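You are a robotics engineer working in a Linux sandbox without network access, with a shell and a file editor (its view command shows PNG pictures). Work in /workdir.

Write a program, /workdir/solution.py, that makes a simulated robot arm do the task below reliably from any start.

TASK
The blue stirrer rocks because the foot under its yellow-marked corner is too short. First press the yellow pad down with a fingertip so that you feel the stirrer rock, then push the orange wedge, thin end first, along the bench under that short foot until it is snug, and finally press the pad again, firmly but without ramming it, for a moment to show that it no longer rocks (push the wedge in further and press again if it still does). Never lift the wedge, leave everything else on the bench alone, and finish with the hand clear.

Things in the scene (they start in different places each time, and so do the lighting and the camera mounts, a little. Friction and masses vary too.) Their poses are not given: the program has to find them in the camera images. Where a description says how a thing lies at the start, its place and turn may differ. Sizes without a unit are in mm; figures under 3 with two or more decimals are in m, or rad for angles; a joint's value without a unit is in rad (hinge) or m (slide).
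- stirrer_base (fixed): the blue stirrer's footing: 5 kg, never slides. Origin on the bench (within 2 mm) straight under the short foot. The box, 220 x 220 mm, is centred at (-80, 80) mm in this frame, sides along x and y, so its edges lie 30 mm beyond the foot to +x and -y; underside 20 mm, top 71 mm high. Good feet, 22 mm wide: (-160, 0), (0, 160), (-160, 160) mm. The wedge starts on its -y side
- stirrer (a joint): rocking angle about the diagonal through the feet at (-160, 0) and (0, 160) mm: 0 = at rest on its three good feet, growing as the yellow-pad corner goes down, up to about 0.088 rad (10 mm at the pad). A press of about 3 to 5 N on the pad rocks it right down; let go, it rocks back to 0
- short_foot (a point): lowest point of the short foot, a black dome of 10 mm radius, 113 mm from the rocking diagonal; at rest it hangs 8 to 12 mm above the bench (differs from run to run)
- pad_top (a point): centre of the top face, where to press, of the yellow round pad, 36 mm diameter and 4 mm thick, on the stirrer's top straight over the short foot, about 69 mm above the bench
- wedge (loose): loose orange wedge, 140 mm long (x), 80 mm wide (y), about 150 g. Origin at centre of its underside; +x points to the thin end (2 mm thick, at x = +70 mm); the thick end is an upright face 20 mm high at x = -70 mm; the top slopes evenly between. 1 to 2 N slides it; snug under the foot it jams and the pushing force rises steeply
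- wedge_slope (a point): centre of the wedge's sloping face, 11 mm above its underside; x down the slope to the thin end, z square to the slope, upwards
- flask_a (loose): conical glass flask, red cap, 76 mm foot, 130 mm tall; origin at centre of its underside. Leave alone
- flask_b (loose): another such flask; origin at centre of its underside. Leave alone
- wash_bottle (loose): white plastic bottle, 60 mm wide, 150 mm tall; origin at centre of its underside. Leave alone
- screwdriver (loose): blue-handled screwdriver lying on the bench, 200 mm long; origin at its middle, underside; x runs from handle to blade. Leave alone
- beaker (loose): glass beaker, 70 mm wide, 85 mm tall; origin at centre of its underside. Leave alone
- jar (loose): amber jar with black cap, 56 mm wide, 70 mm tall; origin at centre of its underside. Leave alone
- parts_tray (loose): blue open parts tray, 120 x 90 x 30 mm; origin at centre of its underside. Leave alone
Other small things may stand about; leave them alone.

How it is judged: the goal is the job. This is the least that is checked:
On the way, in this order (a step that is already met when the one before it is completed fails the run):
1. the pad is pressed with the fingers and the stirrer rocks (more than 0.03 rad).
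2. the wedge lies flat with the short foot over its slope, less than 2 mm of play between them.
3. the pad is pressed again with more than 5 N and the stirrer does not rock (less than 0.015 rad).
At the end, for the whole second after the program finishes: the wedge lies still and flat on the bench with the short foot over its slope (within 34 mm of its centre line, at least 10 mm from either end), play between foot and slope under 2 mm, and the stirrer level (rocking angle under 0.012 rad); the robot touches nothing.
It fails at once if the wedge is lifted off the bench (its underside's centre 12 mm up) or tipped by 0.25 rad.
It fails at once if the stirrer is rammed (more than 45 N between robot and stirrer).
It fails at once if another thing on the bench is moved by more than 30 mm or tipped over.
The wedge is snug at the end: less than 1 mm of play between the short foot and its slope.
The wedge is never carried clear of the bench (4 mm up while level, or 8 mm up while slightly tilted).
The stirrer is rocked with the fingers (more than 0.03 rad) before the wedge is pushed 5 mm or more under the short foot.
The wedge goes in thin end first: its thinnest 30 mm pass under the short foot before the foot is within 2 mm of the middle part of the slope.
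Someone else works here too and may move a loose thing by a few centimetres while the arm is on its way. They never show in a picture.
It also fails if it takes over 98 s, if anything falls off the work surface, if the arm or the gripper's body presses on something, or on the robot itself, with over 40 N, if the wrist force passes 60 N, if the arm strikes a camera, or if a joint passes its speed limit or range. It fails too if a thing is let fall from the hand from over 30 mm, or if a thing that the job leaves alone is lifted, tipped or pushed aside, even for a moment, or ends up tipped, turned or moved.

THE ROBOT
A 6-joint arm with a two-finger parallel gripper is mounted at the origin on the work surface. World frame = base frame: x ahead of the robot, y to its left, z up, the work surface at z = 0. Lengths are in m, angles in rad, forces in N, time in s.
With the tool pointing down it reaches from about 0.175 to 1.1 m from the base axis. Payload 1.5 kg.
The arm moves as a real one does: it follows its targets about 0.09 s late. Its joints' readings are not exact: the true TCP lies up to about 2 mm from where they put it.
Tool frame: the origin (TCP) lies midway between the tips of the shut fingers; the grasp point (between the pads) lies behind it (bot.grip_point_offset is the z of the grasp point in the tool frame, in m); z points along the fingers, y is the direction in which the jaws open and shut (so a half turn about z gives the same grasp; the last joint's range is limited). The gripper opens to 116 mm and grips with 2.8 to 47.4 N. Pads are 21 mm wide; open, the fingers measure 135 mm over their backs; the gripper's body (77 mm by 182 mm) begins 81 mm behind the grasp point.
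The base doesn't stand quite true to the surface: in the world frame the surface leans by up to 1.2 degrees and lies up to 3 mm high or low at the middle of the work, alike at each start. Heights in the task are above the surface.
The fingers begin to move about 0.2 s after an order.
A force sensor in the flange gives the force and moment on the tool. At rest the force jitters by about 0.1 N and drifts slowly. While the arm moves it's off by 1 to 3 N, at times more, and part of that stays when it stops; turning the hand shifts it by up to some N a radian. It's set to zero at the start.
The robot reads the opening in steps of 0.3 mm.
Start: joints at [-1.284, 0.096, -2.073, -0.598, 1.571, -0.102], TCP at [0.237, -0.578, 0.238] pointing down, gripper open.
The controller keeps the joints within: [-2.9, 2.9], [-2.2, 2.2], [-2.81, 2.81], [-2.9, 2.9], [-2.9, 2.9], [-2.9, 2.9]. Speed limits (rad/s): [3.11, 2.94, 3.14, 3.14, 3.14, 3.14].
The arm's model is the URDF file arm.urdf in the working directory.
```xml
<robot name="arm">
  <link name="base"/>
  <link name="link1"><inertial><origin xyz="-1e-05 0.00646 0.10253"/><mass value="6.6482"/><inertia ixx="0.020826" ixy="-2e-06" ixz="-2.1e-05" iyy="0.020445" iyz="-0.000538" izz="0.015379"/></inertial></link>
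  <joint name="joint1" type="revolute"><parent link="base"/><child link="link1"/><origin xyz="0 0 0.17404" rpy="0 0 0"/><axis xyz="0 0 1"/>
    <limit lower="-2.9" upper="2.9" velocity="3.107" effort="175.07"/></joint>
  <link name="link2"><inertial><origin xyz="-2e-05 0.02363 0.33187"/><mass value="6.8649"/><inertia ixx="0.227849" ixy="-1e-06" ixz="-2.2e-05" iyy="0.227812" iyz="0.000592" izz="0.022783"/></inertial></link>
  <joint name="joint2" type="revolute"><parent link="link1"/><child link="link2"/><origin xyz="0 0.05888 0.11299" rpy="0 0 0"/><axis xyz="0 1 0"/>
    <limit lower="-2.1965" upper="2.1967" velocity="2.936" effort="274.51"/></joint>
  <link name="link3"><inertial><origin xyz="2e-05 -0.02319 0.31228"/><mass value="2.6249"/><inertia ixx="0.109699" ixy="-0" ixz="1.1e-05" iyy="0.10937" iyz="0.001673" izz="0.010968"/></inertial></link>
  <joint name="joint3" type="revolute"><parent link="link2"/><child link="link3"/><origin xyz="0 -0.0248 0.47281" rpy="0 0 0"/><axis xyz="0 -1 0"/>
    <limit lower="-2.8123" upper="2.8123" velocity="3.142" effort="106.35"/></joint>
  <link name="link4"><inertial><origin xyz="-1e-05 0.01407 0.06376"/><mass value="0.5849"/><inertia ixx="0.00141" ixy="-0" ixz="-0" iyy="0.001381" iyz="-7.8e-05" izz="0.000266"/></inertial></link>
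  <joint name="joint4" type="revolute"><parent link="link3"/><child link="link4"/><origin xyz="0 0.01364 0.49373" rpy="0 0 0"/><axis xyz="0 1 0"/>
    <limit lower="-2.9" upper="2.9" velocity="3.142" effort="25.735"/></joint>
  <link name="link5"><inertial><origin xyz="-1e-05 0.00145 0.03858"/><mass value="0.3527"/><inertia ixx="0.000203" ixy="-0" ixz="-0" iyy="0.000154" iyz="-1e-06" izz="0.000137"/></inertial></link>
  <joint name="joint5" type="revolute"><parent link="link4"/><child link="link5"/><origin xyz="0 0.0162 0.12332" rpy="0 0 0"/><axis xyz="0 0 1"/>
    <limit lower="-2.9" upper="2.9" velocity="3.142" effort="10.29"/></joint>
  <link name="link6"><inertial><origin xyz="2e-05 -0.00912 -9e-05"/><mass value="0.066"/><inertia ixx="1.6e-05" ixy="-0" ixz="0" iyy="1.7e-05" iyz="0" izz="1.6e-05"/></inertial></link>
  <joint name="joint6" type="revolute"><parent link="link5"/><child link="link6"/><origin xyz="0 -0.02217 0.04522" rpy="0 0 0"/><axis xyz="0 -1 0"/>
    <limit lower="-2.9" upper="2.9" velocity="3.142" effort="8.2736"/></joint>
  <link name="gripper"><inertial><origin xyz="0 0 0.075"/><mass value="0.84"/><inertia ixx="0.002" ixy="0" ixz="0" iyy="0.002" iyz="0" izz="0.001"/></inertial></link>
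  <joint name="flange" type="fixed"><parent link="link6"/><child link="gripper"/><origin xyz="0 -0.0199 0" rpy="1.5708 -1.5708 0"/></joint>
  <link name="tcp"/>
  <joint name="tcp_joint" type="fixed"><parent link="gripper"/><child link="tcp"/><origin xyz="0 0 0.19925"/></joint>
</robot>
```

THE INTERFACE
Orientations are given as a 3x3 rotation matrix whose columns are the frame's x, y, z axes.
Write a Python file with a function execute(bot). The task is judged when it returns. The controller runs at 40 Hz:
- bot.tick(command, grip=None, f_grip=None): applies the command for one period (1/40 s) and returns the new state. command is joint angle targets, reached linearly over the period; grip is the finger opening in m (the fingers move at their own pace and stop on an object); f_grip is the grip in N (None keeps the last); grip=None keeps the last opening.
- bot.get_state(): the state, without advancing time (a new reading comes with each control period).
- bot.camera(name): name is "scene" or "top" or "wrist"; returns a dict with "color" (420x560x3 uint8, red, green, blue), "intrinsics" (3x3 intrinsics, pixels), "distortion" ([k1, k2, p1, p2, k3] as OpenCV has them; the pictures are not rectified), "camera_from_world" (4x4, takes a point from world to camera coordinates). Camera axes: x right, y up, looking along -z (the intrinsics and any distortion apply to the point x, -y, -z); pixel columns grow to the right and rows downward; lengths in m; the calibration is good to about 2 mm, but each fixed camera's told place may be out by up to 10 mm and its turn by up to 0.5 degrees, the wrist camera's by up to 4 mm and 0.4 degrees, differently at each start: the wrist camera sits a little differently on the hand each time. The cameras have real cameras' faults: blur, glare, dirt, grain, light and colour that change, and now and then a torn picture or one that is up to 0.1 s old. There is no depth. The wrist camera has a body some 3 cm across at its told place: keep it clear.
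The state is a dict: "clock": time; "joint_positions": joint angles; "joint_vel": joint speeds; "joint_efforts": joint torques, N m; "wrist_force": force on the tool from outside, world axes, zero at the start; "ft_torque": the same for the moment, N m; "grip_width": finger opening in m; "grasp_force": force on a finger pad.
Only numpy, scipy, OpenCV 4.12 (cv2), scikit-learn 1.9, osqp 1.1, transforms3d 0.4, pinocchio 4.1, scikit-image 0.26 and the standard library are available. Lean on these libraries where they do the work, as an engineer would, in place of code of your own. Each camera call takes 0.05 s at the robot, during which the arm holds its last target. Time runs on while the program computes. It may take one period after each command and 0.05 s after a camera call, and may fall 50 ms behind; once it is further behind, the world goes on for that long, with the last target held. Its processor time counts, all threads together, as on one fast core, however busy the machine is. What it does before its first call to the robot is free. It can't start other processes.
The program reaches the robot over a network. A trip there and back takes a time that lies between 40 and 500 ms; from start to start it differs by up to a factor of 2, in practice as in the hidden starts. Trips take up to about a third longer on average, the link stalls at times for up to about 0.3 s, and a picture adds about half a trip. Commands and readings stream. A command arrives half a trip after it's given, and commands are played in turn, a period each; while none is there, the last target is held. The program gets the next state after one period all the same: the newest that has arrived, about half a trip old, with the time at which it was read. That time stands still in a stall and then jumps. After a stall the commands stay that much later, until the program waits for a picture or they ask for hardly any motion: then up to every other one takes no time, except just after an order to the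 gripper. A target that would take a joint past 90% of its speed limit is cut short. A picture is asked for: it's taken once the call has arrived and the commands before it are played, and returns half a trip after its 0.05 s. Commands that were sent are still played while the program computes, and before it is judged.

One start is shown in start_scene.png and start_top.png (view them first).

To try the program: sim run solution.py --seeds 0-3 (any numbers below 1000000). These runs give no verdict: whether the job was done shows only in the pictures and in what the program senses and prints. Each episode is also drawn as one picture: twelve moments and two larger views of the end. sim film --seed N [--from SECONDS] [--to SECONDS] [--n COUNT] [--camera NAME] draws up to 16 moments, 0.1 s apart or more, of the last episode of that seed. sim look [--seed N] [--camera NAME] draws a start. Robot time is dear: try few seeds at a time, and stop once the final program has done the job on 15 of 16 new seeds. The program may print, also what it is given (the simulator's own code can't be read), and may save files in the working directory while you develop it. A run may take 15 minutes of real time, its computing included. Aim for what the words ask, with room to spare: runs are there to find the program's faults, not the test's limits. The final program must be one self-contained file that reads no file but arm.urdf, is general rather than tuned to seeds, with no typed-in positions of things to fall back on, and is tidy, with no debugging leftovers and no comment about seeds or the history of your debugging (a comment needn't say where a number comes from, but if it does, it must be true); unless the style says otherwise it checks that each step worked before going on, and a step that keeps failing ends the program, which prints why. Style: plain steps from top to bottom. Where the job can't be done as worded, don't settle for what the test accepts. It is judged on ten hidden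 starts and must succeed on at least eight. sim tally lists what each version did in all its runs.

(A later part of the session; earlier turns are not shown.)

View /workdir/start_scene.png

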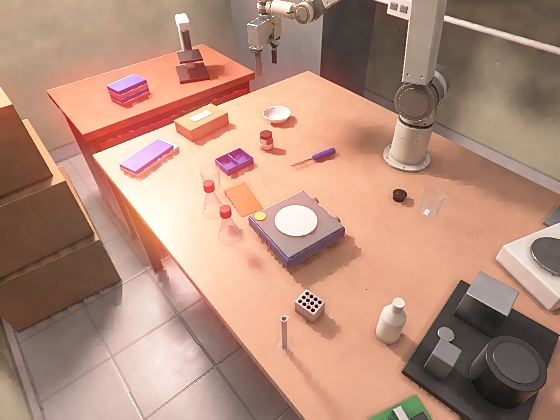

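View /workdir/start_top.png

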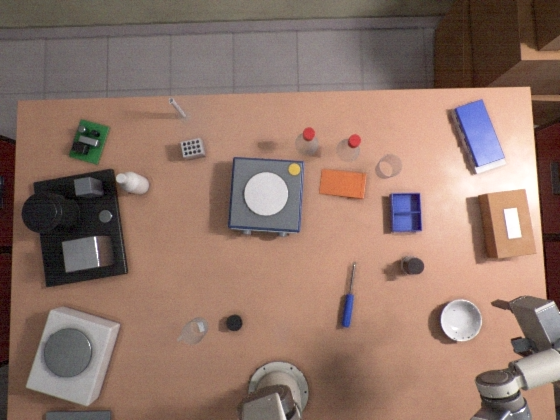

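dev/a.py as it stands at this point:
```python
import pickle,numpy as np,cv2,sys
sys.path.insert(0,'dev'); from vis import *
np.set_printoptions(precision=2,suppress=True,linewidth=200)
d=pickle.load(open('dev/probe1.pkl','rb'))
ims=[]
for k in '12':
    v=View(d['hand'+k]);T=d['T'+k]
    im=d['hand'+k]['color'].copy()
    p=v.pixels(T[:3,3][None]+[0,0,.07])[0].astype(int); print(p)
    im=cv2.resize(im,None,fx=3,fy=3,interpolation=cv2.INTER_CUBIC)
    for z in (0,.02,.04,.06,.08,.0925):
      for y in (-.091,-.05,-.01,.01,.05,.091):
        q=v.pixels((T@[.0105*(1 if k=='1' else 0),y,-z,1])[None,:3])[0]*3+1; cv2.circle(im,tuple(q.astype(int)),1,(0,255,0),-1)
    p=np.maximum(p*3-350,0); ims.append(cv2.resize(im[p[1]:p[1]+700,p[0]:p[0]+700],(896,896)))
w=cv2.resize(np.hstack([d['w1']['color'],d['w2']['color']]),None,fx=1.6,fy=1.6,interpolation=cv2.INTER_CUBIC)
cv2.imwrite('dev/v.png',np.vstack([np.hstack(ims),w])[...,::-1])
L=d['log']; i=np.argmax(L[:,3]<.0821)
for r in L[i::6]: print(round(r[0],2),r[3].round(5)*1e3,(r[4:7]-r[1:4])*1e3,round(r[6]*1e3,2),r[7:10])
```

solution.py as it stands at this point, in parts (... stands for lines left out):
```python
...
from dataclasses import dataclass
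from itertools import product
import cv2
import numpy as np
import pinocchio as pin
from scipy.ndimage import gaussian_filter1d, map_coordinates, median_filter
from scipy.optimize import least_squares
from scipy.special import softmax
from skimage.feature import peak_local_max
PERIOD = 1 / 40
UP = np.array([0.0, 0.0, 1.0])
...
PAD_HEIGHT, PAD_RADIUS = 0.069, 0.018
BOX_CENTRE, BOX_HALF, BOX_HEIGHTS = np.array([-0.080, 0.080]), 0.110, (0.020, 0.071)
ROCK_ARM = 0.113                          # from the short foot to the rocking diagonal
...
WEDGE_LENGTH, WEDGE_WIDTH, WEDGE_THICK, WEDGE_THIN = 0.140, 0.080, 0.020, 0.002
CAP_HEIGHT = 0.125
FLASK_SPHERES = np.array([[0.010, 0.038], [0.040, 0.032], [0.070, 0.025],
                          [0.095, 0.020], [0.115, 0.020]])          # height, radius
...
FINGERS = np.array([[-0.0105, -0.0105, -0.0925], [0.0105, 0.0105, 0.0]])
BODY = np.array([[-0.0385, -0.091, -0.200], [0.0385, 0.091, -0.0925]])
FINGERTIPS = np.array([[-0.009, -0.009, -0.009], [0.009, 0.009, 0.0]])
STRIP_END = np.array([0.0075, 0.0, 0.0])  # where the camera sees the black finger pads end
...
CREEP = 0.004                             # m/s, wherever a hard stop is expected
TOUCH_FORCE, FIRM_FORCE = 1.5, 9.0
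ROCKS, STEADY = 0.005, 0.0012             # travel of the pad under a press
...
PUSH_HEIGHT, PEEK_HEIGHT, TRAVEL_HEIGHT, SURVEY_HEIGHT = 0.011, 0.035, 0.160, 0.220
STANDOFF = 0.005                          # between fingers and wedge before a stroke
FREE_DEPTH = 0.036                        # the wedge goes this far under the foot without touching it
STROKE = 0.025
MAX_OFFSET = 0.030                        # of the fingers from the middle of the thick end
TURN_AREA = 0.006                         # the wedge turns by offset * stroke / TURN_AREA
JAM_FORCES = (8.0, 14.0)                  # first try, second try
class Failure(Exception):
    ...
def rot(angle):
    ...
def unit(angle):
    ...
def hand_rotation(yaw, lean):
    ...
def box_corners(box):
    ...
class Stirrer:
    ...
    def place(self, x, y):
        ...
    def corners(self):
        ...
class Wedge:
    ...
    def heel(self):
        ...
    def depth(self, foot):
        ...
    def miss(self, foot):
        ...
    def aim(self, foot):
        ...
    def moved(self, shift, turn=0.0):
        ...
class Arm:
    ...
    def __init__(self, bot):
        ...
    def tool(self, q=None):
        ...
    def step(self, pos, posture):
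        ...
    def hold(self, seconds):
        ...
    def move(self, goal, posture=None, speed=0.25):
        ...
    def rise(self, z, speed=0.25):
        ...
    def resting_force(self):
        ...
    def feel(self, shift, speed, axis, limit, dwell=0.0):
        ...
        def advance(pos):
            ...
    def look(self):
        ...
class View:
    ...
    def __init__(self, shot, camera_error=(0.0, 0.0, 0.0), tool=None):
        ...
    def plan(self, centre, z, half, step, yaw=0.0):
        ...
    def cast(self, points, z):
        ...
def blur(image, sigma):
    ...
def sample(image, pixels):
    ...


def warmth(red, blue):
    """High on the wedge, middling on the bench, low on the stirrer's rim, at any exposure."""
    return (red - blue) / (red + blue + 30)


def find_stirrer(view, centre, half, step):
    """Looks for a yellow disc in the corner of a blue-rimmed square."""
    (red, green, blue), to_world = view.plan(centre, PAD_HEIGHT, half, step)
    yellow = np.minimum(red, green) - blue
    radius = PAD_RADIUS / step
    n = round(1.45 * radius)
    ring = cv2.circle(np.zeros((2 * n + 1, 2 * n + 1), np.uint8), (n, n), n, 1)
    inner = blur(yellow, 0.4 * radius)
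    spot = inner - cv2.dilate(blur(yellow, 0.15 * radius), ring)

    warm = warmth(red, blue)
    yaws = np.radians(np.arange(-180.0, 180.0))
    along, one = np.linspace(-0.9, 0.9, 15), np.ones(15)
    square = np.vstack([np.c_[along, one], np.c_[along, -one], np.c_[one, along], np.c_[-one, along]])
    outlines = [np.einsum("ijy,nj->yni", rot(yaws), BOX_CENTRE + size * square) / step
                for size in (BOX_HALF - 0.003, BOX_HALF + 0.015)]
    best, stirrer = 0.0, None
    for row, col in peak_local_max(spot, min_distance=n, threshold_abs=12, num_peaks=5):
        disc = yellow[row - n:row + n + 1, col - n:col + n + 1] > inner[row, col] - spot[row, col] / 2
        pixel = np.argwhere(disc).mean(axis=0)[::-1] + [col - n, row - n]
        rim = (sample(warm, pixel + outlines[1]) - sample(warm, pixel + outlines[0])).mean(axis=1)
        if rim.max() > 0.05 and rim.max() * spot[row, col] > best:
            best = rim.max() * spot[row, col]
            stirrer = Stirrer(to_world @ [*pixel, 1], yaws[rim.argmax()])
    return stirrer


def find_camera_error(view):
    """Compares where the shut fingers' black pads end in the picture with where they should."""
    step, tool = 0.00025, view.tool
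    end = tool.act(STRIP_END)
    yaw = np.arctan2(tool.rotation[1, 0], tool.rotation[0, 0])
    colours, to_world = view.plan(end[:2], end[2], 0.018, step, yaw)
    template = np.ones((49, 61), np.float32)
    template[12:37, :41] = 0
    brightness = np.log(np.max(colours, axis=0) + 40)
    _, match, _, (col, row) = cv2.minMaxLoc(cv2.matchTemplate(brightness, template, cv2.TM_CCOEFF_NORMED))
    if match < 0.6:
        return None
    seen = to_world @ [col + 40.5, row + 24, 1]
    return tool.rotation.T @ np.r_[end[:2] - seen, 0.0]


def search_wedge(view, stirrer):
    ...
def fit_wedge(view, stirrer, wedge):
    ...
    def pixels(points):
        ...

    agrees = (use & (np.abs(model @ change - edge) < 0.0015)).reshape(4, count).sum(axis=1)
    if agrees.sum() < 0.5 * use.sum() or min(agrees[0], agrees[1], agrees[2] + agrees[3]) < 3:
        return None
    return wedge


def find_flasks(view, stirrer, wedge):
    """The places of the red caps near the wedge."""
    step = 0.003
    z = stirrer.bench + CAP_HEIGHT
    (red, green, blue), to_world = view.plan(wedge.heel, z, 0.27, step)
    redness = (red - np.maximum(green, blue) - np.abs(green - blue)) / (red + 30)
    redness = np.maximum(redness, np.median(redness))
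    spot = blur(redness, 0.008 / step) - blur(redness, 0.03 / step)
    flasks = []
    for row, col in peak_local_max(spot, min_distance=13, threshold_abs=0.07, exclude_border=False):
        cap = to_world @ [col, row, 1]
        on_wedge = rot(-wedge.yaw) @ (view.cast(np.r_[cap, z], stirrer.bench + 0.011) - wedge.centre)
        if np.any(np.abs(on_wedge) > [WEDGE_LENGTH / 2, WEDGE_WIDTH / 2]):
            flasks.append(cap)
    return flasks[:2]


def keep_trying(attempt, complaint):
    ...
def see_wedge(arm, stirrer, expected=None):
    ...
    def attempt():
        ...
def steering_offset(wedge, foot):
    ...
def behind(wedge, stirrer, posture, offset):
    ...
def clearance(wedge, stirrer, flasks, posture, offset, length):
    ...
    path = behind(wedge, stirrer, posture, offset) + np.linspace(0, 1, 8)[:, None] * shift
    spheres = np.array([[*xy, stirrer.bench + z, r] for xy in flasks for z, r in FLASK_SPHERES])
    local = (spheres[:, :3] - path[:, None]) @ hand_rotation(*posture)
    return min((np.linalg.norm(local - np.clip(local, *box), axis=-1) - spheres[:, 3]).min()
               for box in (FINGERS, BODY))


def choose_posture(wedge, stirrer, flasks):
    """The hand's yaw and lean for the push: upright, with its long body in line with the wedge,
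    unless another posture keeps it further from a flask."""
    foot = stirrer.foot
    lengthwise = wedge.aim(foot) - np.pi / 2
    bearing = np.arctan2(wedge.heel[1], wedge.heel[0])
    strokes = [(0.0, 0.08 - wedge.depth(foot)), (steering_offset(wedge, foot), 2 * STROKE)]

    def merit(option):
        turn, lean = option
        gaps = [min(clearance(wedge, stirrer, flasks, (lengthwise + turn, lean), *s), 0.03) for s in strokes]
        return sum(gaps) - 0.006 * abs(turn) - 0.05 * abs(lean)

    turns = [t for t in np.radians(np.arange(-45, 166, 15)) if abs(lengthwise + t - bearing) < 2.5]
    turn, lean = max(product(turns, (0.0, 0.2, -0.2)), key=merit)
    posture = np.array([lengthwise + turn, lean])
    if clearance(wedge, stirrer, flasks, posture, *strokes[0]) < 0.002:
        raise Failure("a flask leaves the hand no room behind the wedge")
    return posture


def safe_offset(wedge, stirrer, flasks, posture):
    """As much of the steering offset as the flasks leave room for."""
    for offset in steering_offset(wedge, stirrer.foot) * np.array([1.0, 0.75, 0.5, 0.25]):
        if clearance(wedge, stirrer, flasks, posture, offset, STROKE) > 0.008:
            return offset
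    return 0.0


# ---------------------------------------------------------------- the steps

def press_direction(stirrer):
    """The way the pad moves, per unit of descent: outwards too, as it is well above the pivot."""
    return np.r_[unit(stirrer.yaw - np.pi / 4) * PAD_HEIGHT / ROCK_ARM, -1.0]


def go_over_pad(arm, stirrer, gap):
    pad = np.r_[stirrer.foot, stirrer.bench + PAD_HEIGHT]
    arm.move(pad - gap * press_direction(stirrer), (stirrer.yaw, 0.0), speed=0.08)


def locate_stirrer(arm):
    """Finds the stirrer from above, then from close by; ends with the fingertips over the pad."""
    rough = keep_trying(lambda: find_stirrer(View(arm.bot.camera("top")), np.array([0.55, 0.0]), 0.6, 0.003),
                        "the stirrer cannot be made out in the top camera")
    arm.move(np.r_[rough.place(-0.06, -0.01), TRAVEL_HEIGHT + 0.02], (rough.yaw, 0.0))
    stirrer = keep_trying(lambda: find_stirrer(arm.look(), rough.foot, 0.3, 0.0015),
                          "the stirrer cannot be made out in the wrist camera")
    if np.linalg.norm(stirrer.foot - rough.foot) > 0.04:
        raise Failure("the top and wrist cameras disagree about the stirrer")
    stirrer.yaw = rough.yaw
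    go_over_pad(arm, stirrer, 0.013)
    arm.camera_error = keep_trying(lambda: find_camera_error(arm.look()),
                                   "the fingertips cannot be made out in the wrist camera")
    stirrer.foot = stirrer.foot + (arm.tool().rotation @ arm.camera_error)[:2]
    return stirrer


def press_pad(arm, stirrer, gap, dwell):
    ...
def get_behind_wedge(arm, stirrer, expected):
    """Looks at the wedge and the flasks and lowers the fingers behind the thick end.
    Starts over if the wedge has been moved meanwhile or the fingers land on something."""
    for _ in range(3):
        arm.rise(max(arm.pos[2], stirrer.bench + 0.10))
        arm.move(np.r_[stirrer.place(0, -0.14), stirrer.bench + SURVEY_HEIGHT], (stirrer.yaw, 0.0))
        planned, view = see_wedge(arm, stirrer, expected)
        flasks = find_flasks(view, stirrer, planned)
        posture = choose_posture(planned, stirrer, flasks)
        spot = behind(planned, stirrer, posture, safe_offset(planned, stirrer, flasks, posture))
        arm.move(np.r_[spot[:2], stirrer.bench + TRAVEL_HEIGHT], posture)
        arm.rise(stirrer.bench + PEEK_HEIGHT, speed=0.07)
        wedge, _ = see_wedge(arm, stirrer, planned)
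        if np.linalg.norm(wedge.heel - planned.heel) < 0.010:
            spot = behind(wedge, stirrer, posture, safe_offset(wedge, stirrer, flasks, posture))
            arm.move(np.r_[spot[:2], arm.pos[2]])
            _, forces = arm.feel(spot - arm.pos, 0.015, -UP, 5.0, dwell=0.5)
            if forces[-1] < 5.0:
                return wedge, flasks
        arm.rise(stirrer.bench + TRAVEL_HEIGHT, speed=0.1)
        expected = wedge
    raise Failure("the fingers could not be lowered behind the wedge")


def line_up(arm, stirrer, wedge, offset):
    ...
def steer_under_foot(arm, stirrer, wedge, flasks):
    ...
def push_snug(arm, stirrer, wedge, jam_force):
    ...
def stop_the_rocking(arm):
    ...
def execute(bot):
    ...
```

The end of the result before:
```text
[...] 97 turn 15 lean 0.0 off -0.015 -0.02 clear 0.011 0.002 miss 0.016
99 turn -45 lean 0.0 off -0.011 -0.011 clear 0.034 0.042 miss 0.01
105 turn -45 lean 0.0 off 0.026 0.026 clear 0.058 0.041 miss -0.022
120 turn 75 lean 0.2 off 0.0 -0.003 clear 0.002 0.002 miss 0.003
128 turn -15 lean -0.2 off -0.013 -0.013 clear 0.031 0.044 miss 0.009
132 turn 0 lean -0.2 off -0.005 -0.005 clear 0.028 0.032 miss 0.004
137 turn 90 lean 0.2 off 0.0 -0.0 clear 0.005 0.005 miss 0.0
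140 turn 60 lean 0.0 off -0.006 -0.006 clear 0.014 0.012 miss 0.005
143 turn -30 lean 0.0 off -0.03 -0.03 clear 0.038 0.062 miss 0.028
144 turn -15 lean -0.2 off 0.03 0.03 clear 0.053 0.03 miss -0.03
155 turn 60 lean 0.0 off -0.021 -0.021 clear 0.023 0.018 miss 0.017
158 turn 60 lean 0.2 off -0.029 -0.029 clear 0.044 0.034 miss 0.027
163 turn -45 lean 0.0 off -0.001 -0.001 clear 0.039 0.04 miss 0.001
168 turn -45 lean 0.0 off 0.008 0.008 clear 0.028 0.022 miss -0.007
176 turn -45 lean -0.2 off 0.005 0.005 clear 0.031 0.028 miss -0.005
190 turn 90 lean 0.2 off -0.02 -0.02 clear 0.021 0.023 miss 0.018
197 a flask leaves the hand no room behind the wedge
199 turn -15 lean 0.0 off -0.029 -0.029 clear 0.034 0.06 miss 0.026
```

```bash
cd /workdir; cat > dev/t5.py <<'E'
import sys,pickle,time; sys.path.insert(0,'.')
from solution import *
np.set_printoptions(precision=0,suppress=True,linewidth=200)
S=pickle.load(open('dev/starts.pkl','rb'))
for s in (62,197,97,72,69):
    foot,yaw,w,c=S[s];st=Stirrer(foot,yaw); w=Wedge(w[:2],w[2])
    print(s,[rot(-w.yaw)@(x-w.heel)*1e3 for x in c],np.degrees(w.aim(foot)-np.pi/2-np.arctan2(w.heel[1],w.heel[0])),steering_offset(w,foot))
    T=np.arange(-45,166,15);print('   ',T*1.)
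    for lean in(0,.2,-.2):
      for o,l in((0,.08-w.depth(foot)),(steering_offset(w,foot),.05)):
        print(lean,1e3*np.array([clearance(w,st,c,(w.aim(foot)-np.pi/2+np.radians(t),lean),o,l) for t in T]))
E
python3 dev/t5.py
```

```text
62 [array([-30., -95.]), array([-118.,   28.])] 29.310379786338764 -0.02452216630697478
    [-45. -30. -15.   0.  15.  30.  45.  60.  75.  90. 105. 120. 135. 150. 165.]
0 [-14.  -5.  -4. -11.  -0.  -2. -15. -20. -19. -15. -11.   8. -14.  -5.  -4.]
0 [  1.   5.  -0.   3.  -6. -20. -20. -20. -20. -20. -19.  -6.   1.   5.  -0.]
0.2 [-15.  -6.  -5.  -1.  -3. -19. -20. -20. -19. -13.   7.  26.   1.  -6.  -5.]
0.2 [-19. -14. -12.  -9. -20. -20. -20. -20. -20. -17.  -1.  12.   1.   4.  -1.]
-0.2 [  1.  -6.  -5. -11. -20.   0.  -5. -13. -19. -15. -20. -14. -15.  -6.  -5.]
-0.2 [  1.   4.  -1. -13.   1. -12. -20. -20. -20. -20. -20. -20. -19. -14. -12.]
197 [array([  51., -115.]), array([-97., -10.])] 31.522970129319457 -0.02470020275820966
    [-45. -30. -15.   0.  15.  30.  45.  60.  75.  90. 105. 120. 135. 150. 165.]
0 [ -2. -20. -20. -20. -20. -20.  -3.   2.  -0.  13.  10.   6.  -2. -20. -20.]
0 [-20. -20. -20. -20. -20.  -2.  13.  -4. -20. -11. -11. -17. -20. -20. -20.]
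0.2 [-20. -20. -20. -20. -20.  -3.  -6.  -8.  -6.  14.  14.  16.  17.  -1. -20.]
0.2 [-20. -20. -20. -19.  -2.  11.  -5. -20. -20. -11. -11.  -9.  -2. -20. -20.]
-0.2 [ 17.  -1. -20. -20. -20. -20. -20. -10.  -1.   2.  -0.  -9. -20. -20. -20.]
-0.2 [ -2. -20. -20. -20. -20. -20.  -9.  -0.  -7. -11. -11. -20. -20. -20. -20.]
97 [array([-34., -97.]), array([-105.,   37.])] 43.524106701036686 -0.019696081540736474
    [-45. -30. -15.   0.  15.  30.  45.  60.  75.  90. 105. 120. 135. 150. 165.]
0 [-19. -14. -15. -16.   2.  -1. -14. -19. -16. -13.  -8.  -6. -19. -14. -15.]
0 [ -7.  -5. -10.   3.   0. -20. -20. -20. -20. -20. -14. -15.  -7.  -5. -10.]
0.2 [-20. -14. -13.   3.   0. -16. -20. -20. -16. -10.  10.  12. -12. -14. -15.]
0.2 [-11.  -6.  -4.  -2. -19. -20. -20. -20. -20. -14.   4.   1.  -7.  -5. -12.]
-0.2 [-12. -14. -15. -20. -19.  -1.  -1. -14. -16. -13. -20. -20. -20. -14. -13.]
-0.2 [ -7.  -5. -12. -17.  -1.  -4. -20. -20. -20. -20. -20. -20. -11.  -6.  -4.]
72 [array([225.,  -8.]), array([ 244., -135.])] -1.724386161773564 0.017991606953511034
    [-45. -30. -15.   0.  15.  30.  45.  60.  75.  90. 105. 120. 135. 150. 165.]
0 [  2. -10. -20. -20. -20. -20. -11.   1.  10.  15.  15.  10.   2. -10. -20.]
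0 [ 86.  76.  76.  80.  74.  78.  92. 111. 127. 131. 123. 104.  86.  76.  76.]
0.2 [ 21.   9.  -6. -20. -20. -20. -20. -19. -11.  -6.  -6. -10. -18. -20. -20.]
0.2 [103.  87.  79.  80.  70.  65.  72.  89. 105. 109. 101.  82.  68.  66.  74.]
-0.2 [-18. -20. -20. -20. -20.  -7.   8.  20.  24.  25.  25.  24.  21.   9.  -6.]
-0.2 [ 68.  66.  74.  80.  80.  92. 110. 131. 142. 142. 141. 123. 103.  87.  79.]
69 [array([  10., -105.]), array([-107.,  -17.])] 41.32609767981696 -0.01740811932615184
    [-45. -30. -15.   0.  15.  30.  45.  60.  75.  90. 105. 120. 135. 150. 165.]
0 [  2.  -8. -20. -17. -18. -20.  -5. -11. -14.  -3.  -4.  -7.   2.  -8. -20.]
0 [-12. -20. -20. -18. -20.  -9. -16. -20. -20. -20. -20. -20. -12. -20. -20.]
0.2 [-20. -20. -20. -17. -18.  -7. -20. -20. -18.  -3.  -1.   2.  20.  11. -10.]
0.2 [-20. -20. -20. -18. -13. -15. -20. -20. -20. -20. -19. -13.   7.  -4. -20.]
-0.2 [ 20.  11. -10. -17. -18. -20. -20.  -5. -10.  -3. -10. -17. -20. -20. -20.]
-0.2 [  7.  -4. -20. -18. -20. -20. -11. -20. -20. -20. -20. -20. -20. -20. -20.]
```

```bash
cd /workdir; python3 - <<'E'
s=open('solution.py').read()
a=s.index('def choose_posture'); b=s.index('# ---------------------------------------------------------------- the steps')
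s=s[:a]+'''def safe_offset(wedge, stirrer, flasks, posture):
    """As much of the steering offset as the flasks leave room for."""
    for offset in steering_offset(wedge, stirrer.foot) * np.array([1.0, 0.75, 0.5, 0.25]):
        if clearance(wedge, stirrer, flasks, posture, offset, STROKE) > 0.008:
            return offset
    return 0.0


def choose_posture(wedge, stirrer, flasks):
    """The hand's yaw and lean for the push: upright, with its long body in line with the wedge,
    unless another posture keeps it further from a flask."""
    lengthwise = wedge.aim(stirrer.foot) - np.pi / 2
    bearing = np.arctan2(wedge.heel[1], wedge.heel[0])

    def straight_gap(posture):
        return clearance(wedge, stirrer, flasks, posture, 0.0, 0.08 - wedge.depth(stirrer.foot))

    def merit(posture):
        offset = safe_offset(wedge, stirrer, flasks, posture)
        gaps = np.array([straight_gap(posture), clearance(wedge, stirrer, flasks, posture, offset, STROKE)])
        return (np.minimum(gaps, 0.03).sum() + 3 * min(gaps.min(), 0.01) + 0.7 * abs(offset)
                - 0.006 * abs(posture[0] - lengthwise) - 0.05 * abs(posture[1]))

    yaws = lengthwise + np.radians(np.arange(-45, 166, 15))
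    posture = np.array(max(product(yaws[np.abs(yaws - bearing) < 2.65], (0.0, 0.2, -0.2)), key=merit))
    if straight_gap(posture) < 0.002:
        raise Failure("a flask leaves the hand no room behind the wedge")
    return posture


'''+s[b:]
open('solution.py','w').write(s)
E
python3 dev/t4.py | tail -34
cat > dev/extra.py <<'E'
def _extra(bot):
    arm=Arm(bot); st=[c[-1] for c in _calls if c[0]=='find_stirrer'][1]; P=[]
    for yaw in (st[2]-1.57,st[2]+1.57):
        arm.move(np.r_[st[1]-.07*unit(yaw),.16],(yaw,0)); arm.hold(.6)
        P.append(find_stirrer(arm.look(),st[1],.3,.0015).foot)
    print('two-view error, tool frame',hand_rotation(st[2]-1.57,0).T@np.r_[(P[1]-P[0])/2,0],'strip',[c[-1] for c in _calls if c[0]=='find_camera_error'])
E
cat solution.py dev/rec.py dev/extra.py > dev/run.py; sim run dev/run.py --seeds 0
```

```text
Wedge(centre=array([ 0.6278, -0.1008]), yaw=np.float64(1.9198621771937625)) Wedge(centre=array([ 0.6268, -0.1011]), yaw=np.float64(1.9452115872483022)) [array([ 0.7934, -0.0793])] [0.3657 0.    ] 0.0576386470000001 0.02559907699999986 0.00481095999999992 0.018231808999999988
1 turn -30 lean 0.0 off 0.006 0.006 clear 0.039 0.034 miss -0.005
7 turn -15 lean 0.0 off -0.03 -0.03 clear 0.03 0.056 miss 0.024
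9 turn 0 lean -0.2 off -0.021 -0.021 clear 0.014 0.035 miss 0.019
16 turn -30 lean 0.0 off 0.03 0.03 clear 0.05 0.025 miss -0.03
22 turn -15 lean 0.0 off -0.03 -0.03 clear 0.035 0.032 miss 0.029
50 turn -15 lean 0.0 off -0.015 -0.015 clear 0.034 0.048 miss 0.012
55 turn -45 lean 0.0 off -0.023 -0.023 clear 0.03 0.047 miss 0.019
60 turn -45 lean 0.0 off -0.005 -0.005 clear 0.026 0.03 miss 0.004
62 turn 120 lean 0.2 off -0.025 -0.025 clear 0.012 0.026 miss 0.022
66 turn -30 lean 0.0 off -0.026 -0.026 clear 0.03 0.02 miss 0.023
69 turn -45 lean -0.2 off -0.013 -0.017 clear 0.01 0.02 miss 0.015
72 turn 75 lean -0.2 off 0.018 0.018 clear 0.167 0.09 miss -0.017
84 turn -45 lean 0.0 off -0.019 -0.019 clear 0.026 0.04 miss 0.015
86 turn -45 lean 0.0 off -0.024 -0.024 clear 0.034 0.053 miss 0.02
97 turn 15 lean 0.0 off -0.015 -0.02 clear 0.011 0.002 miss 0.016
99 turn -45 lean 0.0 off -0.011 -0.011 clear 0.034 0.042 miss 0.01
105 turn -45 lean 0.0 off 0.026 0.026 clear 0.058 0.041 miss -0.022
120 turn 75 lean 0.2 off 0.0 -0.003 clear 0.002 0.002 miss 0.003
128 turn -15 lean -0.2 off -0.013 -0.013 clear 0.031 0.044 miss 0.009
132 turn 0 lean -0.2 off -0.005 -0.005 clear 0.028 0.032 miss 0.004
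137 turn 90 lean 0.2 off 0.0 -0.0 clear 0.005 0.005 miss 0.0
140 turn 60 lean 0.0 off -0.006 -0.006 clear 0.014 0.012 miss 0.005
143 turn -30 lean 0.0 off -0.03 -0.03 clear 0.038 0.062 miss 0.028
144 turn -15 lean -0.2 off 0.03 0.03 clear 0.053 0.03 miss -0.03
155 turn 60 lean 0.0 off -0.021 -0.021 clear 0.023 0.018 miss 0.017
158 turn 60 lean 0.2 off -0.029 -0.029 clear 0.044 0.034 miss 0.027
163 turn -45 lean 0.0 off -0.001 -0.001 clear 0.039 0.04 miss 0.001
168 turn -45 lean 0.0 off 0.008 0.008 clear 0.028 0.022 miss -0.007
170 turn 15 lean 0.0 off -0.03 -0.03 clear 0.03 0.025 miss 0.031
176 turn -45 lean -0.2 off 0.005 0.005 clear 0.031 0.028 miss -0.005
190 turn 90 lean 0.2 off -0.02 -0.02 clear 0.021 0.023 miss 0.018
197 turn -45 lean -0.2 off -0.006 -0.025 clear 0.012 0.017 miss 0.021
199 turn -15 lean 0.0 off -0.029 -0.029 clear 0.034 0.06 miss 0.026
seed 0: ran (62.82 s, 0.17 s of it while the program computed)
  peaks (forces smoothed over 0.04 s; joint_speed as a share of its limit): {'wrist_N': 27.28, 'joint_speed': 0.57}
  printed:
    first press: the pad went down 9.5 mm
    wedge -69 mm under the foot, 2 mm off its centre line
    wedge -17 mm under the foot, -1 mm off its centre line
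    wedge 35 mm under the foot, -1 mm off its centre line
    wedge jammed at 9 N, 72 mm under the foot, -0 mm off its centre line
    test press: the pad went down 0.2 mm and was held with 21 N
    done: the stirrer no longer rocks
    two-view error, tool frame [2.85401354e-03 1.43140697e-03 1.75296797e-19] strip [array([1.12499999e-03, 6.53011090e-12, 1.56486913e-07])]
    dev/rec/1799219917423879985.pkl
seed 0 drawn, picture: /workdir/pics/film_3_0.png
1 run
```

View /workdir/pics/film_3_0.png

```bash
cd /workdir; cat > dev/show.py <<'E'
import sys,pickle,glob; sys.path.insert(0,'.')
from solution import *
np.set_printoptions(precision=1,suppress=True,linewidth=200)
M=pin.buildModelFromUrdf('arm.urdf');D=M.createData();F=M.getFrameId('tcp')
def fk(q): pin.framesForwardKinematics(M,D,np.array(q)); return D.oMf[F].translation.copy()
def load(i):
    d=pickle.load(open(sorted(glob.glob('dev/rec/*.pkl'))[i],'rb')); T=d['ticks']
    d['t']=T[:,0]; d['cmd']=np.array([fk(q) for q in T[:,1:7]]); d['tip']=np.array([fk(q) for q in T[:,7:13]]); d['f']=T[:,13:16]; return d
def mkview(d,c):
    sh=d['shots'][c[2]][2]; v0=View(sh); return View(sh,c[3][0][1]-v0.eye,None if c[3][0][2] is None else pin.SE3(c[3][0][2]))
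def px(v,P): return cv2.projectPoints(P@v.camera_from_world[:,:3].T+v.camera_from_world[:,3],np.zeros(3),np.zeros(3),v.intrinsics,v.distortion)[0][:,0]
def pics(d):
    ims={}
    for c in d['calls']:
        if c[0] not in('fit_wedge','find_flasks','find_camera_error'): continue
        v=mkview(d,c); im=ims.setdefault(c[2],v.rgb.astype(np.uint8)[...,::-1].copy())
        if c[0]=='fit_wedge':
            if c[4] is None: cv2.putText(im,'NO FIT',(5,50),0,1,(0,0,255),2); continue
            b=c[3][1][3]; w=c[4]; t=np.linspace(-1,1,9); o=np.ones(9)
            L=np.vstack([np.c_[t,o],np.c_[t,-o],np.c_[o,t],np.c_[-o,t]])*[.07,.04]
            for u in px(v,np.c_[w[1]+L@rot(w[2]).T,b+.011-L[:,0]*9/70]): cv2.circle(im,tuple(u.round().astype(int)),1,(0,120,0),-1)
            cv2.circle(im,tuple(px(v,np.r_[c[3][1][1],b+.069][None])[0].round().astype(int)),3,(255,0,255),-1)
        if c[0]=='find_flasks':
            for p in c[4]: cv2.circle(im,tuple(px(v,np.r_[p,c[3][1][3]+.125][None])[0].round().astype(int)),4,(255,255,0),-1)
        cv2.putText(im,'%.1f'%d['t'][c[1]-1],(5,20),0,.6,(0,0,0),2)
    return list(ims.values())
def sheet(ims,n=4,fn='dev/v.png',k=.85):
    ims=[cv2.resize(i,None,fx=k,fy=k,interpolation=cv2.INTER_AREA) for i in ims]; ims+=[ims[0]*0]*(-len(ims)%n)
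    cv2.imwrite(fn,np.vstack([np.hstack(ims[i:i+n]) for i in range(0,len(ims),n)]))
def plot(d):
    W=1900;im=np.full((330,W,3),255,np.uint8); X=d['t']/d['t'][-1]*W
    for y in range(-10,31,5): cv2.line(im,(0,240-y*7),(W,240-y*7),(220,220,220)); cv2.putText(im,str(y),(0,240-y*7),0,.4,(0,0,0))
    for t in range(0,int(d['t'][-1]),5): cv2.putText(im,str(t),(int(t/d['t'][-1]*W),325),0,.4,(0,0,0))
    for k,c in enumerate([(0,0,255),(0,160,0),(255,0,0)]): cv2.polylines(im,[np.c_[X,240-7*d['f'][:,k]].astype(np.int32)],0,c)
    cv2.polylines(im,[np.c_[X,240-d['tip'][:,2]*1e3].astype(np.int32)],0,(0,0,0))
    return im
def trace(d,a,b,n=4):
    for i in np.flatnonzero((d['t']>a)&(d['t']<b))[::n]: print('%.2f'%d['t'][i],d['cmd'][i]*1e3,d['tip'][i]*1e3,d['f'][i])
if __name__=='__main__':
    I=[int(a) for a in sys.argv[1:]]; ds=[load(i) for i in I]
    sheet(sum([pics(d) for d in ds],[])); cv2.imwrite('dev/f.png',np.vstack([plot(d) for d in ds]))
E
python3 dev/show.py -1
```

View /workdir/dev/v.png

View /workdir/dev/f.png

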